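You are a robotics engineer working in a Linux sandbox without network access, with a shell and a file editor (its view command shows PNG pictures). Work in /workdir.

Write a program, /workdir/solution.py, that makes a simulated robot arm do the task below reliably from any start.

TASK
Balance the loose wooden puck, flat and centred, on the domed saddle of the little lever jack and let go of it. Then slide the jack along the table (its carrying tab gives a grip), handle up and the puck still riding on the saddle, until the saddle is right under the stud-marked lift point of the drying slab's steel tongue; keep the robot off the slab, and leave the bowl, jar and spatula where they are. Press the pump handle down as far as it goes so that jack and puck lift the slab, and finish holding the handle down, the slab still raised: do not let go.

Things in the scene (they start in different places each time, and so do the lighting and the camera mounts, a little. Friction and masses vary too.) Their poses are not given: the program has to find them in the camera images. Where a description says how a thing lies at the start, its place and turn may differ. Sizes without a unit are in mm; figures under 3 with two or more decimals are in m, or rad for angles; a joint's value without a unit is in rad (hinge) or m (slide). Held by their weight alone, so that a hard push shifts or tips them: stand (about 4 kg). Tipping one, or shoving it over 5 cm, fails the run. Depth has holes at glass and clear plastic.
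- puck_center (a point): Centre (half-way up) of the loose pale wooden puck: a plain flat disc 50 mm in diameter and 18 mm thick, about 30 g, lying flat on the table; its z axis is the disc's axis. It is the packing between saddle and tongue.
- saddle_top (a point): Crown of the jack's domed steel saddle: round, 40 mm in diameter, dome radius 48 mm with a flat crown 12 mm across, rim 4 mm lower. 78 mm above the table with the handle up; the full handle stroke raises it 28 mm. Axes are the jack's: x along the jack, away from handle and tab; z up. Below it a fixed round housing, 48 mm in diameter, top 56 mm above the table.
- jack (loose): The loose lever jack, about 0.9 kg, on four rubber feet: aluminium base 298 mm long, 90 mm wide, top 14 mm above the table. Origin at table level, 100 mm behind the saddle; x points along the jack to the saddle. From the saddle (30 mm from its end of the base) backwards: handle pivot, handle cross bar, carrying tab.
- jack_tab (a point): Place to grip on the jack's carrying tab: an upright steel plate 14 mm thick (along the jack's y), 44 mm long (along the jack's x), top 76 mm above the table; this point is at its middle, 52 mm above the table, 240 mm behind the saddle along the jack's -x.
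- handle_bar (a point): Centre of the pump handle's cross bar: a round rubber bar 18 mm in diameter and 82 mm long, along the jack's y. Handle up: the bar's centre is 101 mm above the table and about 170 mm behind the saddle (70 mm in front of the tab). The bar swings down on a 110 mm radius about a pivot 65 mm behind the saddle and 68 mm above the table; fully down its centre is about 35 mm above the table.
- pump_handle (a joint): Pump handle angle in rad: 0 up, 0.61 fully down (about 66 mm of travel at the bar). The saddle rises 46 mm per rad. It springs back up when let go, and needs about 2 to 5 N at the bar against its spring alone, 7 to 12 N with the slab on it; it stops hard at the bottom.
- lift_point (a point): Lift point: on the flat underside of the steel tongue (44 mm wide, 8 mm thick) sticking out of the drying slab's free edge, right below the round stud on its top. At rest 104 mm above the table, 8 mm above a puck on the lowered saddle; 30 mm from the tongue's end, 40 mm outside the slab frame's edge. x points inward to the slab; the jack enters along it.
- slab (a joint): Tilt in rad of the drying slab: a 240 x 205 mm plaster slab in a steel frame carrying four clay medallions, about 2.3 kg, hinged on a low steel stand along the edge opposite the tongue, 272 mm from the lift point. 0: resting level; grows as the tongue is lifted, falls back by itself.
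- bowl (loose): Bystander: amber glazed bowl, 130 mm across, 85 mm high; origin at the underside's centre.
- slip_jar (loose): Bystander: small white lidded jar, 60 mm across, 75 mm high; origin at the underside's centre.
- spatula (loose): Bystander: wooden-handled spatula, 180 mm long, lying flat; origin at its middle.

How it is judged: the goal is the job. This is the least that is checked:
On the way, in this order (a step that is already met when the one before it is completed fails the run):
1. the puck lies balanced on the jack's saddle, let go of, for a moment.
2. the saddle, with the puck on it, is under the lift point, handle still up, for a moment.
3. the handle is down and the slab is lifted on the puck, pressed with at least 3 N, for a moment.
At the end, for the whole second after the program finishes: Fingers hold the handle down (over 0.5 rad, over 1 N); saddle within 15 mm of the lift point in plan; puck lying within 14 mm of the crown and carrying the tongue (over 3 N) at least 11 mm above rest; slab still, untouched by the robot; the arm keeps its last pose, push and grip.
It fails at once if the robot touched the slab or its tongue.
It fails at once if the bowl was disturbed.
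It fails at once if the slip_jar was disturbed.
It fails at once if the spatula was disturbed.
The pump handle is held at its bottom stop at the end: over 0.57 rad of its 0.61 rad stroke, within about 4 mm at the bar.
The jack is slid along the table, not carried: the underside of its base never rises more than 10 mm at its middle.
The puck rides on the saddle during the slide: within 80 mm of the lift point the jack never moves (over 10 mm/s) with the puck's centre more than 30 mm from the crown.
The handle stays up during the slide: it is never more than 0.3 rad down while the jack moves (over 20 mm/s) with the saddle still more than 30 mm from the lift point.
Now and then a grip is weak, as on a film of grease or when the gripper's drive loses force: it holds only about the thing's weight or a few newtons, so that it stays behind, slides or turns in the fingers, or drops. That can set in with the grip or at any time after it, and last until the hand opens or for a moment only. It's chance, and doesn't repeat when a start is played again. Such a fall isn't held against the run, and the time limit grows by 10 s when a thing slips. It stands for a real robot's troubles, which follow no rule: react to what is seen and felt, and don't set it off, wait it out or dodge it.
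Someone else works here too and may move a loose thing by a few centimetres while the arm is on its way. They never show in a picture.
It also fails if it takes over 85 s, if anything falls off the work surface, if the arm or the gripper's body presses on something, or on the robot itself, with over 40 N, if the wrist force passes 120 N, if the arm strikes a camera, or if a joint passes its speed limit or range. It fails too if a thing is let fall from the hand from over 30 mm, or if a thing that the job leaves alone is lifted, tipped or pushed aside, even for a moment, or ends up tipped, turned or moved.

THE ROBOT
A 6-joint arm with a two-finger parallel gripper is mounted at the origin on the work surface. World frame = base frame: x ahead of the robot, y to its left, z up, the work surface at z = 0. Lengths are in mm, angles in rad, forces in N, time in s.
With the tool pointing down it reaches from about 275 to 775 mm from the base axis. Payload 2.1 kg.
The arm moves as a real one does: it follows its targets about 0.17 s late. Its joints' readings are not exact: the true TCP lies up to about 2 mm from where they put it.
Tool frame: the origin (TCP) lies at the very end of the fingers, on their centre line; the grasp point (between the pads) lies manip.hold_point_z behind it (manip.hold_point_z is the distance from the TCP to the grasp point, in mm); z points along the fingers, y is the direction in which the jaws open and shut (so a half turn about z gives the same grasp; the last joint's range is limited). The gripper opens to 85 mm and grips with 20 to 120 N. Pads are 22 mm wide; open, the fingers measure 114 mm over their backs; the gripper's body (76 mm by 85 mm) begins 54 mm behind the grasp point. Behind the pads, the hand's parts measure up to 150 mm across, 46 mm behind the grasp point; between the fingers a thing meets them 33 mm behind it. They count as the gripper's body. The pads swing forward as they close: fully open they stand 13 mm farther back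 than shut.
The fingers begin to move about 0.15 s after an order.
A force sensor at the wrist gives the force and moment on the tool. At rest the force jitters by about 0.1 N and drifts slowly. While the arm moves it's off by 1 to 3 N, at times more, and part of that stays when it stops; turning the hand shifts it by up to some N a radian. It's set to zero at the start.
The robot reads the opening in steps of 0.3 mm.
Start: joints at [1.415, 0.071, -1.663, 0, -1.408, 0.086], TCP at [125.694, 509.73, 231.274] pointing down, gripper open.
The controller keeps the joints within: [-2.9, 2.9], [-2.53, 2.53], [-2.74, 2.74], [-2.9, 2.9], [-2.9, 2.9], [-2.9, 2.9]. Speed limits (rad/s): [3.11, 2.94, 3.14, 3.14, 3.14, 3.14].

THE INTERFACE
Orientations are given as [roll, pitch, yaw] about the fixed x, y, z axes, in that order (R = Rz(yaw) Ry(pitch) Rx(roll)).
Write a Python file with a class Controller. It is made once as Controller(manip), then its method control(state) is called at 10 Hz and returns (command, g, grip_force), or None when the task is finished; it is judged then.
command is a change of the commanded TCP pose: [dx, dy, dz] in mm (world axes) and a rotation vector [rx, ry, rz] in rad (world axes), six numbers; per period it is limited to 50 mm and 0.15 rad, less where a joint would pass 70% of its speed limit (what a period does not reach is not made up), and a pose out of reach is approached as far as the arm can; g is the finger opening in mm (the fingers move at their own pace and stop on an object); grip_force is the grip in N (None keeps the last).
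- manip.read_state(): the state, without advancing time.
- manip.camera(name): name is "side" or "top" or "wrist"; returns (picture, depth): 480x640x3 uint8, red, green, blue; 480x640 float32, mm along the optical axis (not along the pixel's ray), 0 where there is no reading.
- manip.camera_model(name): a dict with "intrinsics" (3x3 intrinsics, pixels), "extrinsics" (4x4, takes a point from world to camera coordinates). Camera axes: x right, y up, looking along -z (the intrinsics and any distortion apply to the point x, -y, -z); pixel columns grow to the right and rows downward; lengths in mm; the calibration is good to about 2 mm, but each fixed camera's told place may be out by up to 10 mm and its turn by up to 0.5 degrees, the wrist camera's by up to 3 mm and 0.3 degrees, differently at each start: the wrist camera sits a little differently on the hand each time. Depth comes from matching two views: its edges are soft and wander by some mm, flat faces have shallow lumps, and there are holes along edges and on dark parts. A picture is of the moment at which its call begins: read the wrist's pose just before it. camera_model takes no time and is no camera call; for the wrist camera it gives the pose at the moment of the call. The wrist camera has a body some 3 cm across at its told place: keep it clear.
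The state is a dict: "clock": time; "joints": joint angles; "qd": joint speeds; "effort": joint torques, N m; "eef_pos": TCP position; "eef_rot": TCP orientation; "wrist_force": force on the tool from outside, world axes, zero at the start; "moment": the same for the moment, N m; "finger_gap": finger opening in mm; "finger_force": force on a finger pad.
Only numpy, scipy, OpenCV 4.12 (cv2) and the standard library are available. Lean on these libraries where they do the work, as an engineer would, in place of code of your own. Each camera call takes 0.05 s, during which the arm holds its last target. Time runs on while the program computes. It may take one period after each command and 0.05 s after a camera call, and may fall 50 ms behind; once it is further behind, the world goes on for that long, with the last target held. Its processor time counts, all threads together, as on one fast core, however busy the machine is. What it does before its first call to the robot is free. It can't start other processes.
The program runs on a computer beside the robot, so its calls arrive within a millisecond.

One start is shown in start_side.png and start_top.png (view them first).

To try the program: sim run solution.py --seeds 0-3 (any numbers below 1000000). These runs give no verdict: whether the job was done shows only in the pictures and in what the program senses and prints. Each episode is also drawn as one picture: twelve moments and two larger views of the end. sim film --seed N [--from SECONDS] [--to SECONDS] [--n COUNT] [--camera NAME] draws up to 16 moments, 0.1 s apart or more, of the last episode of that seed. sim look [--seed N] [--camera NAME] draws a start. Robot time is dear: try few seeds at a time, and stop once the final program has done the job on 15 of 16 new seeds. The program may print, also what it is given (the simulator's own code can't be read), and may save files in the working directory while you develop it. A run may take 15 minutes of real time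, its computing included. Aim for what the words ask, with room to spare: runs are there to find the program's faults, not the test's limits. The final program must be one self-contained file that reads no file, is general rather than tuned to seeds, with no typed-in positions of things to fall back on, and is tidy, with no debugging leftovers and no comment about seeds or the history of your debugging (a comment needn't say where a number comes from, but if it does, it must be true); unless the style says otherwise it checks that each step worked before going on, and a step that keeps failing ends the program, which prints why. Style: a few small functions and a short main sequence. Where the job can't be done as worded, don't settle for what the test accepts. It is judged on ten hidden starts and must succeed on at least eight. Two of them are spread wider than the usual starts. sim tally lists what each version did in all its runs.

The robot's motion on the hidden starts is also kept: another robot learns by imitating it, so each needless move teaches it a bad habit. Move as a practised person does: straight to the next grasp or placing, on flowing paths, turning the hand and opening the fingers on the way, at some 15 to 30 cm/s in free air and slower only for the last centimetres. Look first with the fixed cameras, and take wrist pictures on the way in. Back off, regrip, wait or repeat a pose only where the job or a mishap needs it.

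View /workdir/start_side.png

View /workdir/start_top.png

```bash
cd /workdir; ls -la; sim --help; sim run --help; sim look --help; sim film --help; python3 -V; nproc
```

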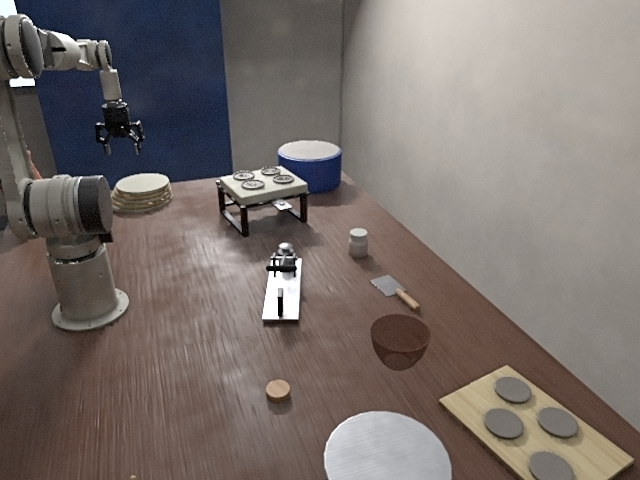

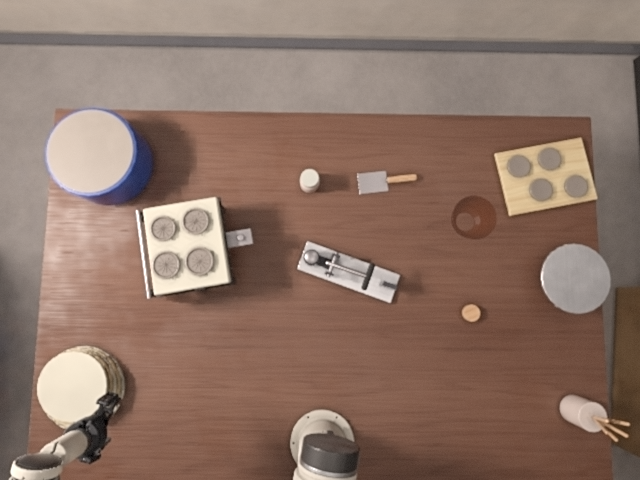

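```text
total 784
drwxr-xr-x  3 agent agent   4096 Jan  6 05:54 .
drwxr-xr-x 23 root  root    4096 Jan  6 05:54 ..
drwxr-xr-x  2 agent agent   4096 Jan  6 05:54 pics
-rw-r--r--  1 agent agent 417264 Jan  1  1970 start_side.png
-rw-r--r--  1 agent agent 370151 Jan  1  1970 start_top.png
usage: sim [-h] {run,look,film,tally} ...

positional arguments:
  {run,look,film,tally}

options:
  -h, --help            show this help message and exit
usage: sim run [-h] [--seeds SEEDS] [--film] program

positional arguments:
  program

options:
  -h, --help     show this help message and exit
  --seeds SEEDS
  --film
usage: sim look [-h] [--seed SEED] [--camera CAMERA]

options:
  -h, --help       show this help message and exit
  --seed SEED
  --camera CAMERA
usage: sim film [-h] [--seed SEED] [--from START] [--to STOP] [--n N]
                [--camera CAMERA]

options:
  -h, --help       show this help message and exit
  --seed SEED
  --from START
  --to STOP
  --n N
  --camera CAMERA
Python 3.13.15
4
```

```bash
cd /workdir; mkdir -p data; cat > grab.py <<'E'
import numpy as np, pickle, os, glob
class Controller:
    def __init__(s, m): s.m=m
    def control(s, st):
        m=s.m
        d={'state':st,'hp':m.hold_point_z}
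        for c in ('top','side','wrist'):
            d[c]=(m.camera(c), m.camera_model(c))
        d['top2']=m.camera('top')
        n=len(glob.glob('data/g*.pkl'))
        import time
        f='data/g%d_%d.pkl'%(time.time()*1000,os.getpid())
        pickle.dump(d,open(f,'wb'))
        print(f, st, m.hold_point_z, {c:d[c][1] for c in ('top','side','wrist')}, [a for a in dir(m) if a[0]!='_'])
        return None
E
time sim run grab.py --seeds 0-7; ls data pics; python3 -c "import matplotlib; print('mpl')"
```

```text
seed 0: ran (1.5 s)
  peaks (forces smoothed over 0.04 s; joint_speed as a share of its limit): {'wrist_N': 0.03, 'joint_speed': 0.0}
  printed:
    data/g1799214881701_862.pkl {'clock': 0.0, 'joints': array([ 1.41549420e+00,  7.06265115e-02, -1.66332274e+00,  7.22297215e-05,
           -1.40770836e+00,  8.64847903e-02]), 'qd': array([ 4.52880894e-04, -2.93359798e-04, -6.67495996e-04, -1.09887582e-04,
            8.47915009e-05, -1.22197634e-04]), 'effort': array([ 4.41107314e-02, -2.77376956e+01,  2.39966255e+01, -8.45386039e-01,
           -1.02002088e-03,  2.26220098e-02]), 'eef_pos': array([125.67207396, 509.71904655, 231.24501161]), 'eef_rot': array([-3.14152726e+00,  7.08682599e-05,  1.32899768e+00]), 'wrist_force': array([0., 0., 0.]), 'moment': array([-4.39764178e-05, -6.18762248e-04,  3.74295719e-04]), 'finger_force': 0.0, 'finger_gap': 85.425} 18.700000000000003 {'top': {'intrinsics': array([[463.74620804,   0.        , 316.79963407],
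           [  0.        , 463.74620804, 238.97717345],
           [  0.        ,   0.        ,   1.        ]]), 'extrinsics': array([[-1.01620914e-02, -9.99947832e-01,  1.03173708e-03,
             1.47753208e+01],
           [ 9.88756048e-01, -9.89440019e-03,  1.49209849e-01,
            -6.15706831e+02],
           [-1.49191857e-01,  2.53642040e-03,  9.88805014e-01,
            -1.31077015e+03],
           [ 0.00000000e+00,  0.00000000e+00,  0.00000000e+00,
             1.00000000e+00]])}, 'side': {'intrinsics': array([[499.71483413,   0.        , 312.22744916],
           [  0.        , 499.71483413, 238.17312441],
           [  0.        ,   0.        ,   1.        ]]), 'extrinsics': array([[ 9.43416230e-01, -3.31573339e-01,  4.99382236e-03,
            -5.69339816e+02],
           [ 1.49945839e-01,  4.39971715e-01,  8.85404504e-01,
            -1.77550835e+02],
           [-2.95773668e-01, -8.34556176e-01,  4.64794499e-01,
            -1.29517569e+03],
           [ 0.00000000e+00,  0.00000000e+00,  0.00000000e+00,
             1.00000000e+00]])}, 'wrist': {'intrinsics': array([[399.4174567 ,   0.        , 318.84336328],
           [  0.        , 399.4174567 , 233.6200663 ],
           [  0.        ,   0.        ,   1.        ]]), 'extrinsics': array([[ 9.70908342e-01, -2.39451425e-01, -8.59262040e-05,
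             1.75608828e+01],
           [ 2.27552219e-01,  9.22771997e-01, -3.10985255e-01,
            -4.58958080e+02],
           [ 7.45451529e-02,  3.01918626e-01,  9.50414732e-01,
            -5.41329099e+02],
           [ 0.00000000e+00,  0.00000000e+00,  0.00000000e+00,
             1.00000000e+00]])}} ['Unreachable', 'camera', 'camera_model', 'hold_point_z', 'read_state']
seed 1: ran (1.5 s)
  peaks (forces smoothed over 0.04 s; joint_speed as a share of its limit): {'wrist_N': 0.03, 'joint_speed': 0.0}
  printed:
    data/g1799214881810_866.pkl {'clock': 0.0, 'joints': array([ 1.41550124e+00,  7.06329661e-02, -1.66333256e+00,  6.52192513e-05,
           -1.40770637e+00,  8.65034193e-02]), 'qd': array([-4.42127278e-05,  5.70565368e-05, -5.61474496e-04,  1.59369068e-04,
            1.46804788e-03,  5.05020361e-04]), 'effort': array([  0.05635251, -27.81172157,  24.02456549,  -0.83700251,
             0.06136135,   0.05261101]), 'eef_pos': array([125.67012674, 509.71596735, 231.23711224]), 'eef_rot': array([-3.14153539e+00,  8.45052923e-05,  1.32898723e+00]), 'wrist_force': array([0., 0., 0.]), 'moment': array([0.00717181, 0.00478093, 0.00270242]), 'finger_force': 0.0, 'finger_gap': 85.425} 18.700000000000003 {'top': {'intrinsics': array([[463.74620804,   0.        , 316.79963407],
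           [  0.        , 463.74620804, 238.97717345],
           [  0.        ,   0.        ,   1.        ]]), 'extrinsics': array([[-1.98092137e-02, -9.99778476e-01, -7.11298115e-03,
             4.18278926e+01],
           [ 9.87391739e-01, -2.06803399e-02,  1.56939086e-01,
            -6.06127849e+02],
           [-1.57051419e-01, -3.91445893e-03,  9.87582669e-01,
            -1.32688753e+03],
           [ 0.00000000e+00,  0.00000000e+00,  0.00000000e+00,
             1.00000000e+00]])}, 'side': {'intrinsics': array([[499.71483413,   0.        , 312.22744916],
           [  0.        , 499.71483413, 238.17312441],
           [  0.        ,   0.        ,   1.        ]]), 'extrinsics': array([[ 9.36773792e-01, -3.49013692e-01, -2.53831784e-02,
            -5.60237069e+02],
           [ 1.87267903e-01,  4.38717745e-01,  8.78895598e-01,
            -1.99966291e+02],
           [-2.95610547e-01, -8.28079817e-01,  4.76338348e-01,
            -1.29195598e+03],
           [ 0.00000000e+00,  0.00000000e+00,  0.00000000e+00,
             1.00000000e+00]])}, 'wrist': {'intrinsics': array([[399.4174567 ,   0.        , 318.84336328],
           [  0.        , 399.4174567 , 233.6200663 ],
           [  0.        ,   0.        ,   1.        ]]), 'extrinsics': array([[ 9.70908342e-01, -2.39451425e-01, -8.59262040e-05,
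             1.75672654e+01],
           [ 2.27552219e-01,  9.22771997e-01, -3.10985255e-01,
            -4.58958469e+02],
           [ 7.45451529e-02,  3.01918626e-01,  9.50414732e-01,
            -5.41330217e+02],
           [ 0.00000000e+00,  0.00000000e+00,  0.00000000e+00,
             1.00000000e+00]])}} ['Unreachable', 'camera', 'camera_model', 'hold_point_z', 'read_state']
seed 2: ran (1.5 s)
  peaks (forces smoothed over 0.04 s; joint_speed as a share of its limit): {'wrist_N': 0.03, 'joint_speed': 0.0}
  printed:
    data/g1799214881667_861.pkl {'clock': 0.0, 'joints': array([ 1.41551072e+00,  7.06332071e-02, -1.66332803e+00,  7.15729487e-05,
           -1.40771403e+00,  8.65090696e-02]), 'qd': array([-0.00013385, -0.00039175,  0.00050949,  0.00044864,  0.00111974,
           -0.00065076]), 'effort': array([ 4.43135292e-02, -2.78614826e+01,  2.39944194e+01, -8.46511423e-01,
            4.10232630e-03, -4.06228927e-02]), 'eef_pos': array([125.66318254, 509.71676966, 231.23890622]), 'eef_rot': array([-3.14152943e+00,  8.84086260e-05,  1.32899003e+00]), 'wrist_force': array([0., 0., 0.]), 'moment': array([-0.0001101 ,  0.00104191,  0.0007857 ]), 'finger_force': 0.0, 'finger_gap': 85.425} 18.700000000000003 {'top': {'intrinsics': array([[463.74620804,   0.        , 316.79963407],
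           [  0.        , 463.74620804, 238.97717345],
           [  0.        ,   0.        ,   1.        ]]), 'extrinsics': array([[ 1.38153533e-02, -9.99640815e-01,  2.29647034e-02,
             1.00175645e+00],
           [ 9.87775854e-01,  1.72105279e-02,  1.54927921e-01,
            -6.20890642e+02],
           [-1.55267508e-01,  2.05435955e-02,  9.87658829e-01,
            -1.33592883e+03],
           [ 0.00000000e+00,  0.00000000e+00,  0.00000000e+00,
             1.00000000e+00]])}, 'side': {'intrinsics': array([[499.71483413,   0.        , 312.22744916],
           [  0.        , 499.71483413, 238.17312441],
           [  0.        ,   0.        ,   1.        ]]), 'extrinsics': array([[ 9.38625859e-01, -3.44680495e-01,  1.32986244e-02,
            -5.81156650e+02],
           [ 1.56752898e-01,  4.60574184e-01,  8.73670390e-01,
            -1.86825364e+02],
           [-3.07262146e-01, -8.17965022e-01,  4.86336505e-01,
            -1.29220986e+03],
           [ 0.00000000e+00,  0.00000000e+00,  0.00000000e+00,
             1.00000000e+00]])}, 'wrist': {'intrinsics': array([[399.4174567 ,   0.        , 318.84336328],
           [  0.        , 399.4174567 , 233.6200663 ],
           [  0.        ,   0.        ,   1.        ]]), 'extrinsics': array([[ 9.70908342e-01, -2.39451425e-01, -8.59262040e-05,
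             1.75731998e+01],
           [ 2.27552219e-01,  9.22771997e-01, -3.10985255e-01,
            -4.58953823e+02],
           [ 7.45451529e-02,  3.01918626e-01,  9.50414732e-01,
            -5.41330913e+02],
           [ 0.00000000e+00,  0.00000000e+00,  0.00000000e+00,
             1.00000000e+00]])}} ['Unreachable', 'camera', 'camera_model', 'hold_point_z', 'read_state']
seed 3: ran (1.5 s)
  peaks (forces smoothed over 0.04 s; joint_speed as a share of its limit): {'wrist_N': 0.03, 'joint_speed': 0.0}
  printed:
    data/g1799214881783_864.pkl {'clock': 0.0, 'joints': array([ 1.41550389e+00,  7.06319399e-02, -1.66333507e+00,  7.07725689e-05,
           -1.40769689e+00,  8.64997083e-02]), 'qd': array([-0.00025224,  0.0002895 ,  0.00013104,  0.00059174,  0.00054217,
           -0.00048195]), 'effort': array([-2.93474612e-03, -2.79450862e+01,  2.39817016e+01, -7.83178061e-01,
            3.07413244e-02, -8.05426097e-03]), 'eef_pos': array([125.66734541, 509.71861088, 231.23610406]), 'eef_rot': array([-3.14152924e+00,  7.70079351e-05,  1.32899269e+00]), 'wrist_force': array([0., 0., 0.]), 'moment': array([-0.00564596,  0.00088431,  0.00430406]), 'finger_force': 0.0, 'finger_gap': 85.425} 18.700000000000003 {'top': {'intrinsics': array([[463.74620804,   0.        , 316.79963407],
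           [  0.        , 463.74620804, 238.97717345],
           [  0.        ,   0.        ,   1.        ]]), 'extrinsics': array([[ 2.33995251e-02, -9.99720663e-01, -3.32546392e-03,
             1.74933364e+01],
           [ 9.91660147e-01,  2.27889086e-02,  1.26849587e-01,
            -5.95028177e+02],
           [-1.26738369e-01, -6.26595013e-03,  9.91916389e-01,
            -1.35106291e+03],
           [ 0.00000000e+00,  0.00000000e+00,  0.00000000e+00,
             1.00000000e+00]])}, 'side': {'intrinsics': array([[499.71483413,   0.        , 312.22744916],
           [  0.        , 499.71483413, 238.17312441],
           [  0.        ,   0.        ,   1.        ]]), 'extrinsics': array([[ 9.38785798e-01, -3.44258864e-01,  1.29251768e-02,
            -5.60878663e+02],
           [ 1.51175119e-01,  4.45383814e-01,  8.82484755e-01,
            -1.80604564e+02],
           [-3.09559864e-01, -8.26510189e-01,  4.70163373e-01,
            -1.27187724e+03],
           [ 0.00000000e+00,  0.00000000e+00,  0.00000000e+00,
             1.00000000e+00]])}, 'wrist': {'intrinsics': array([[399.4174567 ,   0.        , 318.84336328],
           [  0.        , 399.4174567 , 233.6200663 ],
           [  0.        ,   0.        ,   1.        ]]), 'extrinsics': array([[ 9.70908342e-01, -2.39451425e-01, -8.59262040e-05,
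             1.75643098e+01],
           [ 2.27552219e-01,  9.22771997e-01, -3.10985255e-01,
            -4.58958357e+02],
           [ 7.45451529e-02,  3.01918626e-01,  9.50414732e-01,
            -5.41329702e+02],
           [ 0.00000000e+00,  0.00000000e+00,  0.00000000e+00,
             1.00000000e+00]])}} ['Unreachable', 'camera', 'camera_model', 'hold_point_z', 'read_state']
seed 4: ran (1.5 s)
  peaks (forces smoothed over 0.04 s; joint_speed as a share of its limit): {'wrist_N': 0.03, 'joint_speed': 0.0}
  printed:
    data/g1799214888184_1568.pkl {'clock': 0.0, 'joints': array([ 1.41550290e+00,  7.06332626e-02, -1.66333002e+00,  7.64198534e-05,
           -1.40770490e+00,  8.64992282e-02]), 'qd': array([ 1.48559021e-05,  1.00560133e-04, -1.52096454e-04, -1.31580120e-04,
            3.52392291e-04,  4.87942535e-05]), 'effort': array([  0.03446854, -27.90528314,  23.9814487 ,  -0.82412478,
            -0.04638322,  -0.03085044]), 'eef_pos': array([125.66596595, 509.71810065, 231.23762719]), 'eef_rot': array([-3.14152406e+00,  8.17602845e-05,  1.32899126e+00]), 'wrist_force': array([0., 0., 0.]), 'moment': array([ 0.00100155, -0.00187323,  0.00876581]), 'finger_force': 0.0, 'finger_gap': 85.425} 18.700000000000003 {'top': {'intrinsics': array([[463.74620804,   0.        , 316.79963407],
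           [  0.        , 463.74620804, 238.97717345],
           [  0.        ,   0.        ,   1.        ]]), 'extrinsics': array([[ 9.24782124e-03, -9.99879873e-01, -1.24385044e-02,
             2.42790728e+01],
           [ 9.87319572e-01,  7.15886991e-03,  1.58583774e-01,
            -6.11097206e+02],
           [-1.58475678e-01, -1.37473333e-02,  9.87267173e-01,
            -1.32716081e+03],
           [ 0.00000000e+00,  0.00000000e+00,  0.00000000e+00,
             1.00000000e+00]])}, 'side': {'intrinsics': array([[499.71483413,   0.        , 312.22744916],
           [  0.        , 499.71483413, 238.17312441],
           [  0.        ,   0.        ,   1.        ]]), 'extrinsics': array([[ 9.53323106e-01, -3.01947176e-01, -1.72011434e-03,
            -5.49492502e+02],
           [ 1.45287145e-01,  4.53699270e-01,  8.79231834e-01,
            -1.77202962e+02],
           [-2.64701155e-01, -8.38441933e-01,  4.76391041e-01,
            -1.33657890e+03],
           [ 0.00000000e+00,  0.00000000e+00,  0.00000000e+00,
             1.00000000e+00]])}, 'wrist': {'intrinsics': array([[399.4174567 ,   0.        , 318.84336328],
           [  0.        , 399.4174567 , 233.6200663 ],
           [  0.        ,   0.        ,   1.        ]]), 'extrinsics': array([[ 9.70908342e-01, -2.39451425e-01, -8.59262040e-05,
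             1.75681197e+01],
           [ 2.27552219e-01,  9.22771997e-01, -3.10985255e-01,
            -4.58959378e+02],
           [ 7.45451529e-02,  3.01918626e-01,  9.50414732e-01,
            -5.41330431e+02],
           [ 0.00000000e+00,  0.00000000e+00,  0.00000000e+00,
             1.00000000e+00]])}} ['Unreachable', 'camera', 'camera_model', 'hold_point_z', 'read_state']
seed 5: ran (1.5 s)
  peaks (forces smoothed over 0.04 s; joint_speed as a share of its limit): {'wrist_N': 0.03, 'joint_speed': 0.0}
  printed:
    data/g1799214887969_1570.pkl {'clock': 0.0, 'joints': array([ 1.41550442e+00,  7.06257946e-02, -1.66333185e+00,  6.00322203e-05,
           -1.40770356e+00,  8.64903786e-02]), 'qd': array([ 0.00028875,  0.00068899, -0.00029809, -0.0004523 ,  0.00090572,
           -0.0001335 ]), 'effort': array([ 4.00524376e-02, -2.80087475e+01,  2.39249058e+01, -7.98105663e-01,
           -6.15345974e-02,  2.63230819e-02]), 'eef_pos': array([125.67039884, 509.71776024, 231.24149314]), 'eef_rot': array([-3.14153956e+00,  7.34142481e-05,  1.32900429e+00]), 'wrist_force': array([0., 0., 0.]), 'moment': array([-0.00843613, -0.00296708, -0.00071972]), 'finger_force': 0.0, 'finger_gap': 85.425} 18.700000000000003 {'top': {'intrinsics': array([[463.74620804,   0.        , 316.79963407],
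           [  0.        , 463.74620804, 238.97717345],
           [  0.        ,   0.        ,   1.        ]]), 'extrinsics': array([[-1.87906253e-02, -9.99720157e-01,  1.43708377e-02,
             2.21230176e+01],
           [ 9.89059950e-01, -1.64830418e-02,  1.46590329e-01,
            -6.02663135e+02],
           [-1.46312432e-01,  1.69681440e-02,  9.89092895e-01,
            -1.32272294e+03],
           [ 0.00000000e+00,  0.00000000e+00,  0.00000000e+00,
             1.00000000e+00]])}, 'side': {'intrinsics': array([[499.71483413,   0.        , 312.22744916],
           [  0.        , 499.71483413, 238.17312441],
           [  0.        ,   0.        ,   1.        ]]), 'extrinsics': array([[ 9.35977423e-01, -3.51300982e-01, -2.31059201e-02,
            -5.47732307e+02],
           [ 1.81081471e-01,  4.24096832e-01,  8.87328224e-01,
            -2.24378662e+02],
           [-3.01920129e-01, -8.34703239e-01,  4.60559159e-01,
            -1.29876914e+03],
           [ 0.00000000e+00,  0.00000000e+00,  0.00000000e+00,
             1.00000000e+00]])}, 'wrist': {'intrinsics': array([[399.4174567 ,   0.        , 318.84336328],
           [  0.        , 399.4174567 , 233.6200663 ],
           [  0.        ,   0.        ,   1.        ]]), 'extrinsics': array([[ 9.70908342e-01, -2.39451425e-01, -8.59262040e-05,
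             1.75690105e+01],
           [ 2.27552219e-01,  9.22771997e-01, -3.10985255e-01,
            -4.58953827e+02],
           [ 7.45451529e-02,  3.01918626e-01,  9.50414732e-01,
            -5.41330184e+02],
           [ 0.00000000e+00,  0.00000000e+00,  0.00000000e+00,
             1.00000000e+00]])}} ['Unreachable', 'camera', 'camera_model', 'hold_point_z', 'read_state']
seed 6: ran (1.5 s)
  peaks (forces smoothed over 0.04 s; joint_speed as a share of its limit): {'wrist_N': 0.03, 'joint_speed': 0.0}
  printed:
    data/g1799214888192_1574.pkl {'clock': 0.0, 'joints': array([ 1.41549356e+00,  7.06246379e-02, -1.66333211e+00,  6.77510880e-05,
           -1.40771637e+00,  8.65078540e-02]), 'qd': array([-0.00029518,  0.0005501 ,  0.00010532, -0.00018834,  0.00045388,
            0.00010242]), 'effort': array([ 1.69144873e-02, -2.79112414e+01,  2.39906843e+01, -7.71222342e-01,
            5.81287786e-02,  2.52842379e-02]), 'eef_pos': array([125.67284321, 509.71258538, 231.24156036]), 'eef_rot': array([-3.14153300e+00,  8.59365656e-05,  1.32897471e+00]), 'wrist_force': array([0., 0., 0.]), 'moment': array([ 0.00104344, -0.00564559,  0.00389284]), 'finger_force': 0.0, 'finger_gap': 85.425} 18.700000000000003 {'top': {'intrinsics': array([[463.74620804,   0.        , 316.79963407],
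           [  0.        , 463.74620804, 238.97717345],
           [  0.        ,   0.        ,   1.        ]]), 'extrinsics': array([[ 1.42193577e-02, -9.99883262e-01,  5.59210097e-03,
            -4.30191745e+00],
           [ 9.90461875e-01,  1.48514956e-02,  1.36984329e-01,
            -6.16406276e+02],
           [-1.37051388e-01,  3.59093365e-03,  9.90557430e-01,
            -1.32968627e+03],
           [ 0.00000000e+00,  0.00000000e+00,  0.00000000e+00,
             1.00000000e+00]])}, 'side': {'intrinsics': array([[499.71483413,   0.        , 312.22744916],
           [  0.        , 499.71483413, 238.17312441],
           [  0.        ,   0.        ,   1.        ]]), 'extrinsics': array([[ 9.48852104e-01, -3.14226231e-01,  3.06848742e-02,
            -5.66963606e+02],
           [ 1.19057421e-01,  4.46130123e-01,  8.87013666e-01,
            -1.82164093e+02],
           [-2.92412407e-01, -8.37991521e-01,  4.60722470e-01,
            -1.30115351e+03],
           [ 0.00000000e+00,  0.00000000e+00,  0.00000000e+00,
             1.00000000e+00]])}, 'wrist': {'intrinsics': array([[399.4174567 ,   0.        , 318.84336328],
           [  0.        , 399.4174567 , 233.6200663 ],
           [  0.        ,   0.        ,   1.        ]]), 'extrinsics': array([[ 9.70908342e-01, -2.39451425e-01, -8.59262040e-05,
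             1.75662166e+01],
           [ 2.27552219e-01,  9.22771997e-01, -3.10985255e-01,
            -4.58959090e+02],
           [ 7.45451529e-02,  3.01918626e-01,  9.50414732e-01,
            -5.41330082e+02],
           [ 0.00000000e+00,  0.00000000e+00,  0.00000000e+00,
             1.00000000e+00]])}} ['Unreachable', 'camera', 'camera_model', 'hold_point_z', 'read_state']
seed 7: ran (1.5 s)
  peaks (forces smoothed over 0.04 s; joint_speed as a share of its limit): {'wrist_N': 0.03, 'joint_speed': 0.0}
  printed:
    data/g1799214888594_1577.pkl {'clock': 0.0, 'joints': array([ 1.41549614e+00,  7.06335028e-02, -1.66333361e+00,  5.73275607e-05,
           -1.40770484e+00,  8.64926594e-02]), 'qd': array([-1.93228125e-04, -4.25063767e-05,  9.03485416e-05,  2.54023715e-04,
            1.28022546e-03, -5.37713925e-04]), 'effort': array([  0.03300271, -27.8475943 ,  23.94492836,  -0.71738563,
            -0.03915329,  -0.07846563]), 'eef_pos': array([125.67522704, 509.71504309, 231.23673077]), 'eef_rot': array([-3.14154315e+00,  8.38879254e-05,  1.32899418e+00]), 'wrist_force': array([0., 0., 0.]), 'moment': array([ 0.00665291, -0.00231892, -0.00614266]), 'finger_force': 0.0, 'finger_gap': 85.425} 18.700000000000003 {'top': {'intrinsics': array([[463.74620804,   0.        , 316.79963407],
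           [  0.        , 463.74620804, 238.97717345],
           [  0.        ,   0.        ,   1.        ]]), 'extrinsics': array([[ 3.14131372e-02, -9.99457111e-01, -9.93468129e-03,
             1.42118342e+01],
           [ 9.85921120e-01,  2.93514141e-02,  1.64614822e-01,
            -6.10599500e+02],
           [-1.64233858e-01, -1.49658801e-02,  9.86307894e-01,
            -1.30814200e+03],
           [ 0.00000000e+00,  0.00000000e+00,  0.00000000e+00,
             1.00000000e+00]])}, 'side': {'intrinsics': array([[499.71483413,   0.        , 312.22744916],
           [  0.        , 499.71483413, 238.17312441],
           [  0.        ,   0.        ,   1.        ]]), 'extrinsics': array([[ 9.40695634e-01, -3.38228642e-01, -2.63269750e-02,
            -5.34727289e+02],
           [ 1.83039269e-01,  4.40671917e-01,  8.78808789e-01,
            -1.93323372e+02],
           [-2.85636745e-01, -8.31510461e-01,  4.76447272e-01,
            -1.32039319e+03],
           [ 0.00000000e+00,  0.00000000e+00,  0.00000000e+00,
             1.00000000e+00]])}, 'wrist': {'intrinsics': array([[399.4174567 ,   0.        , 318.84336328],
           [  0.        , 399.4174567 , 233.6200663 ],
           [  0.        ,   0.        ,   1.        ]]), 'extrinsics': array([[ 9.70908342e-01, -2.39451425e-01, -8.59262040e-05,
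             1.75724822e+01],
           [ 2.27552219e-01,  9.22771997e-01, -3.10985255e-01,
            -4.58962604e+02],
           [ 7.45451529e-02,  3.01918626e-01,  9.50414732e-01,
            -5.41331428e+02],
           [ 0.00000000e+00,  0.00000000e+00,  0.00000000e+00,
             1.00000000e+00]])}} ['Unreachable', 'camera', 'camera_model', 'hold_point_z', 'read_state']
8 run
data:
g1799214881667_861.pkl
g1799214881701_862.pkl
g1799214881783_864.pkl
g1799214881810_866.pkl
g1799214887969_1570.pkl
g1799214888184_1568.pkl
g1799214888192_1574.pkl
g1799214888594_1577.pkl

pics:

real	0m14.547s
user	0m0.025s
sys	0m0.009s
Traceback (most recent call last):
  File "<string>", line 1, in <module>
    import matplotlib; print('mpl')
    ^^^^^^^^^^^^^^^^^
ModuleNotFoundError: No module named 'matplotlib'
```

```bash
cd /workdir; cd data; mv *_862.pkl s0.pkl; mv *_866.pkl s1.pkl; mv *_861.pkl s2.pkl; mv *_864.pkl s3.pkl; mv *_1568.pkl s4.pkl; mv *_1570.pkl s5.pkl; mv *_1574.pkl s6.pkl; mv *_1577.pkl s7.pkl; cd ..
cat > util.py <<'E'
import numpy as np, cv2, pickle
def cloud(depth, model):
    K=model['intrinsics']; T=np.linalg.inv(model['extrinsics'])
    v,u=np.mgrid[:480,:640]
    P=np.stack([(u-K[0,2])/K[0,0]*depth, -(v-K[1,2])/K[1,1]*depth, -depth],-1)
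    W=P@T[:3,:3].T+T[:3,3]; W[depth==0]=np.nan
    return W
def hcol(z,lo=-10,hi=150):
    im=cv2.applyColorMap(np.clip((np.nan_to_num(z)-lo)/(hi-lo)*255,0,255).astype(np.uint8),cv2.COLORMAP_TURBO); im[np.isnan(z)]=0; return im
E
cat > v.py <<'E'
from util import *
ims=[];s=[]
for i in range(8):
    d=pickle.load(open(f'data/s{i}.pkl','rb'))
    ims.append(d['top'][0][0][...,::-1]); s.append(d['side'][0][0][...,::-1])
cv2.imwrite('pics/a.png',np.vstack([np.hstack(ims[i:i+3]) for i in (0,3,5)]))
d=pickle.load(open(f'data/s0.pkl','rb'))
cv2.imwrite('pics/b.png',np.vstack([np.hstack([d[c][0][0][...,::-1] for c in ('top','side','wrist')]),np.hstack([hcol(cloud(d[c][0][1],d[c][1])[...,2]) for c in ('top','side','wrist')])]))
(im,de),m=d['top']
cv2.imwrite('pics/c.png',cv2.resize(np.vstack([im[180:340,120:500,::-1],hcol(cloud(de,m)[...,2])[180:340,120:500]]),None,fx=4,fy=4,interpolation=cv2.INTER_NEAREST))
from scipy.spatial.transform import Rotation as R
st=d['state'];T=np.eye(4);T[:3,:3]=R.from_euler('xyz',st['eef_rot']).as_matrix();T[:3,3]=st['eef_pos']
np.set_printoptions(suppress=True,precision=3)
print(np.linalg.inv(T)@np.linalg.inv(d['wrist'][1]['extrinsics']))
for c in ('top','side'): print(np.linalg.inv(d[c][1]['extrinsics']))
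E
python3 v.py
```

View /workdir/pics/a.png

View /workdir/pics/b.png

View /workdir/pics/c.png

```text
[[  -0.       0.95     0.311   79.553]
 [   1.      -0.       0.     -17.501]
 [   0.       0.311   -0.95  -140.519]
 [   0.       0.       0.       1.   ]]
[[  -0.01     0.989   -0.149  413.378]
 [  -1.      -0.01     0.003   12.007]
 [   0.001    0.149    0.989 1387.95 ]
 [   0.       0.       0.       1.   ]]
[[    0.943     0.15     -0.296   180.669]
 [   -0.332     0.44     -0.835 -1191.557]
 [    0.005     0.885     0.465   762.038]
 [    0.        0.        0.        1.   ]]
```

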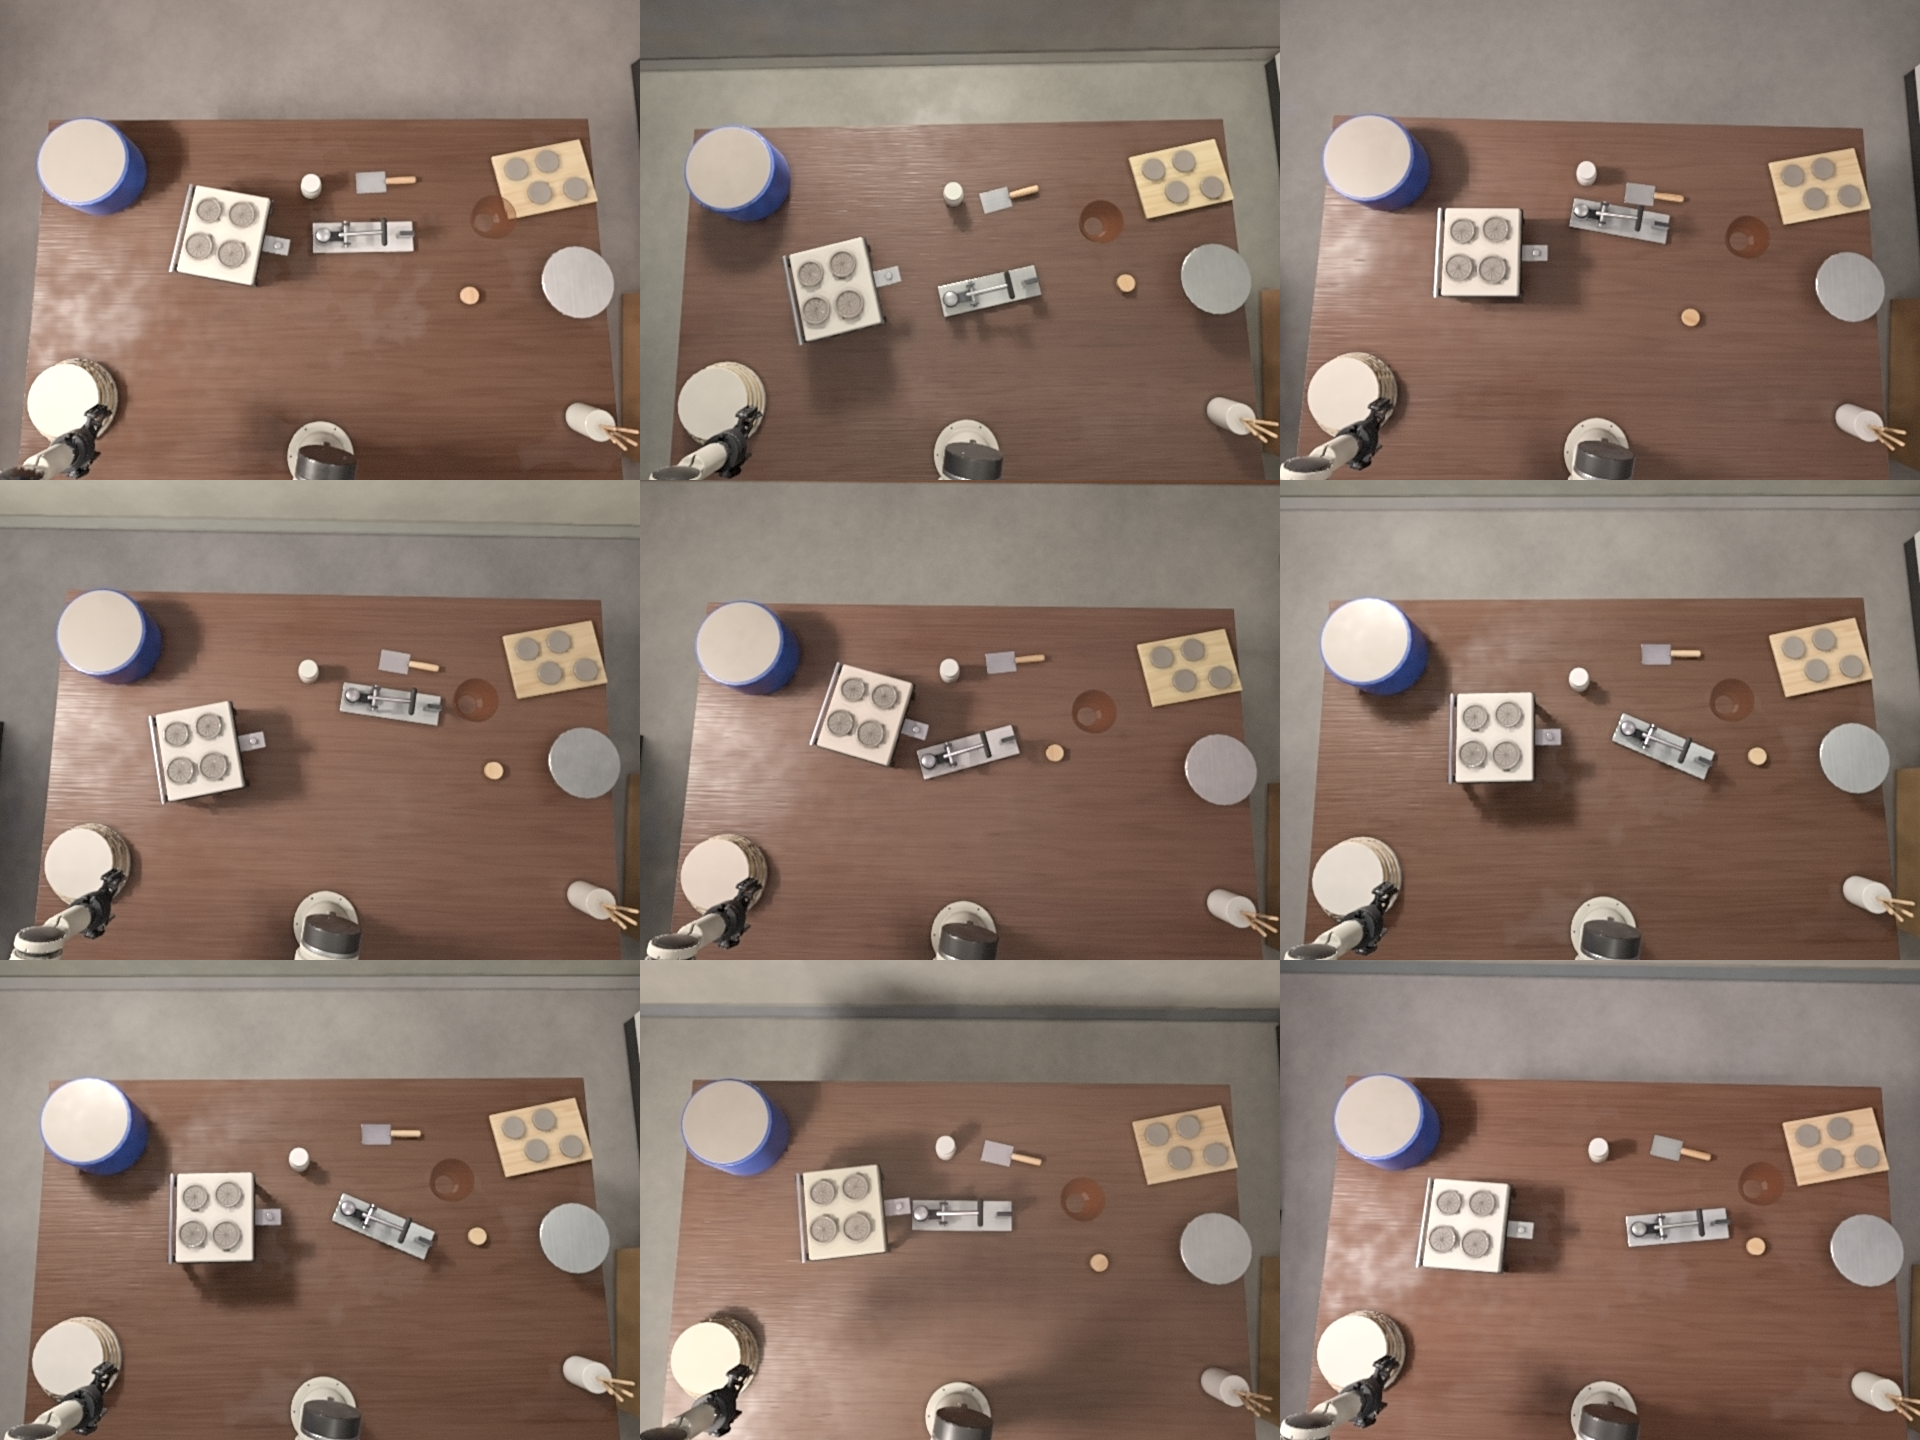

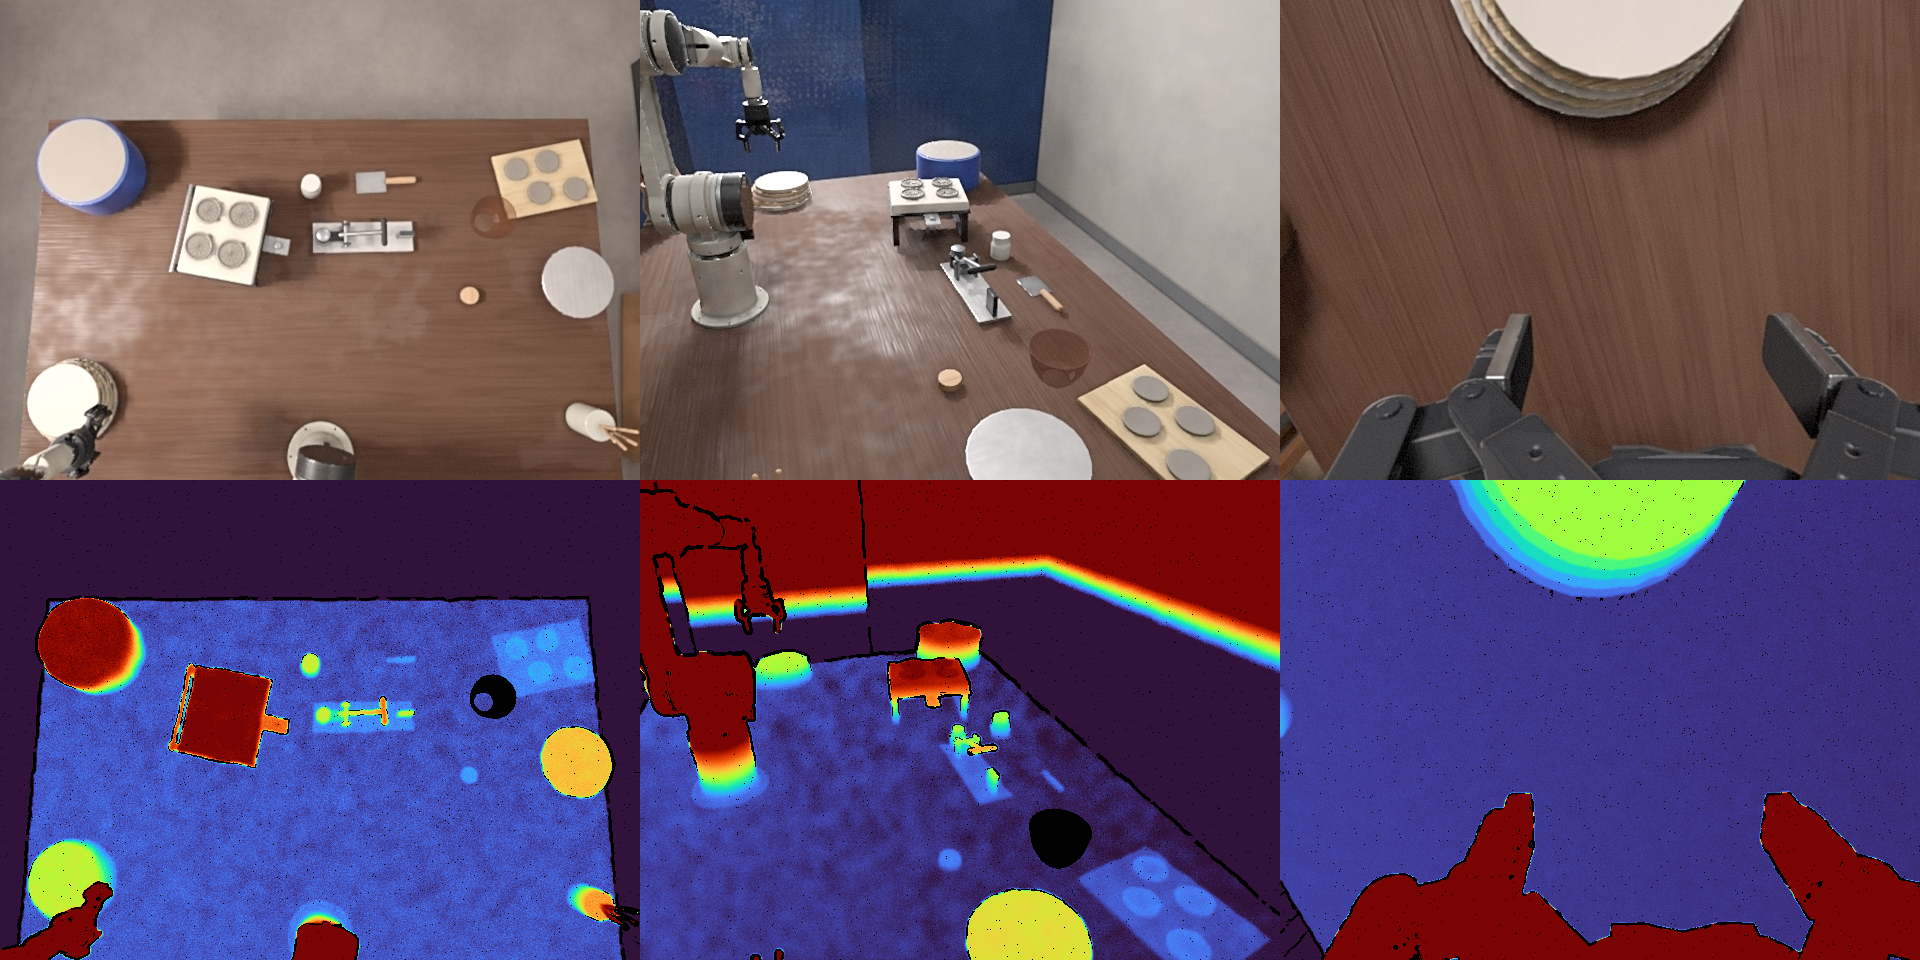

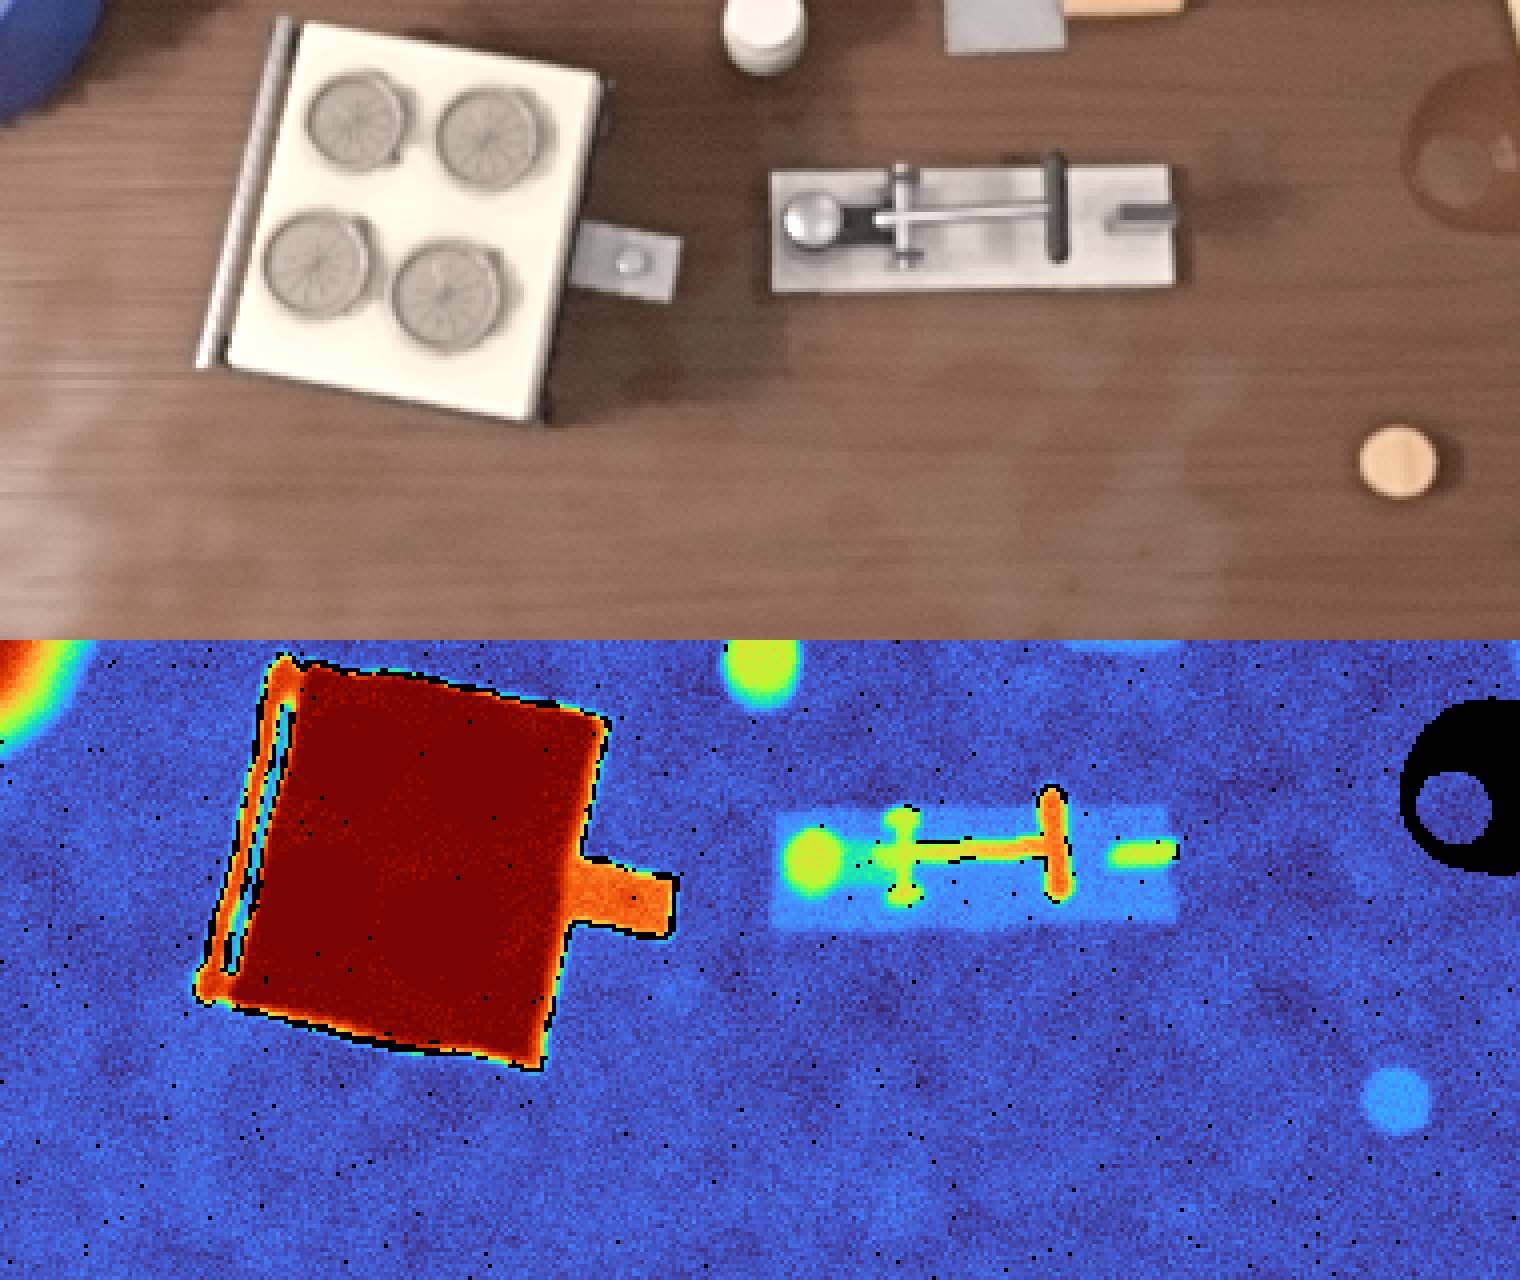

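```bash
cd /workdir; cat > v.py <<'E'
from util import *
d=pickle.load(open(f'data/s0.pkl','rb'))
(im,de),m=d['top'];W=cloud(de,m)
for n,(u,v) in dict(saddle=(323,235),tab=(405,233),stud=(277,245),puck=(469,295),bar=(384,231),slab=(225,230)).items(): print(n,np.nanmedian(W[v-1:v+2,u-1:u+2].reshape(-1,3),0))
E
python3 v.py
```

```text
saddle [621.66552714  -9.12166191  82.47884175]
tab [ 625.21666095 -243.75209991   80.07619114]
stud [588.57713929 118.44930906 122.79024641]
puck [ 449.24481343 -436.06997969   21.84815271]
bar [ 626.16563485 -178.75334355  110.95298761]
slab [626.89579443 257.13662916 151.96782965]
```

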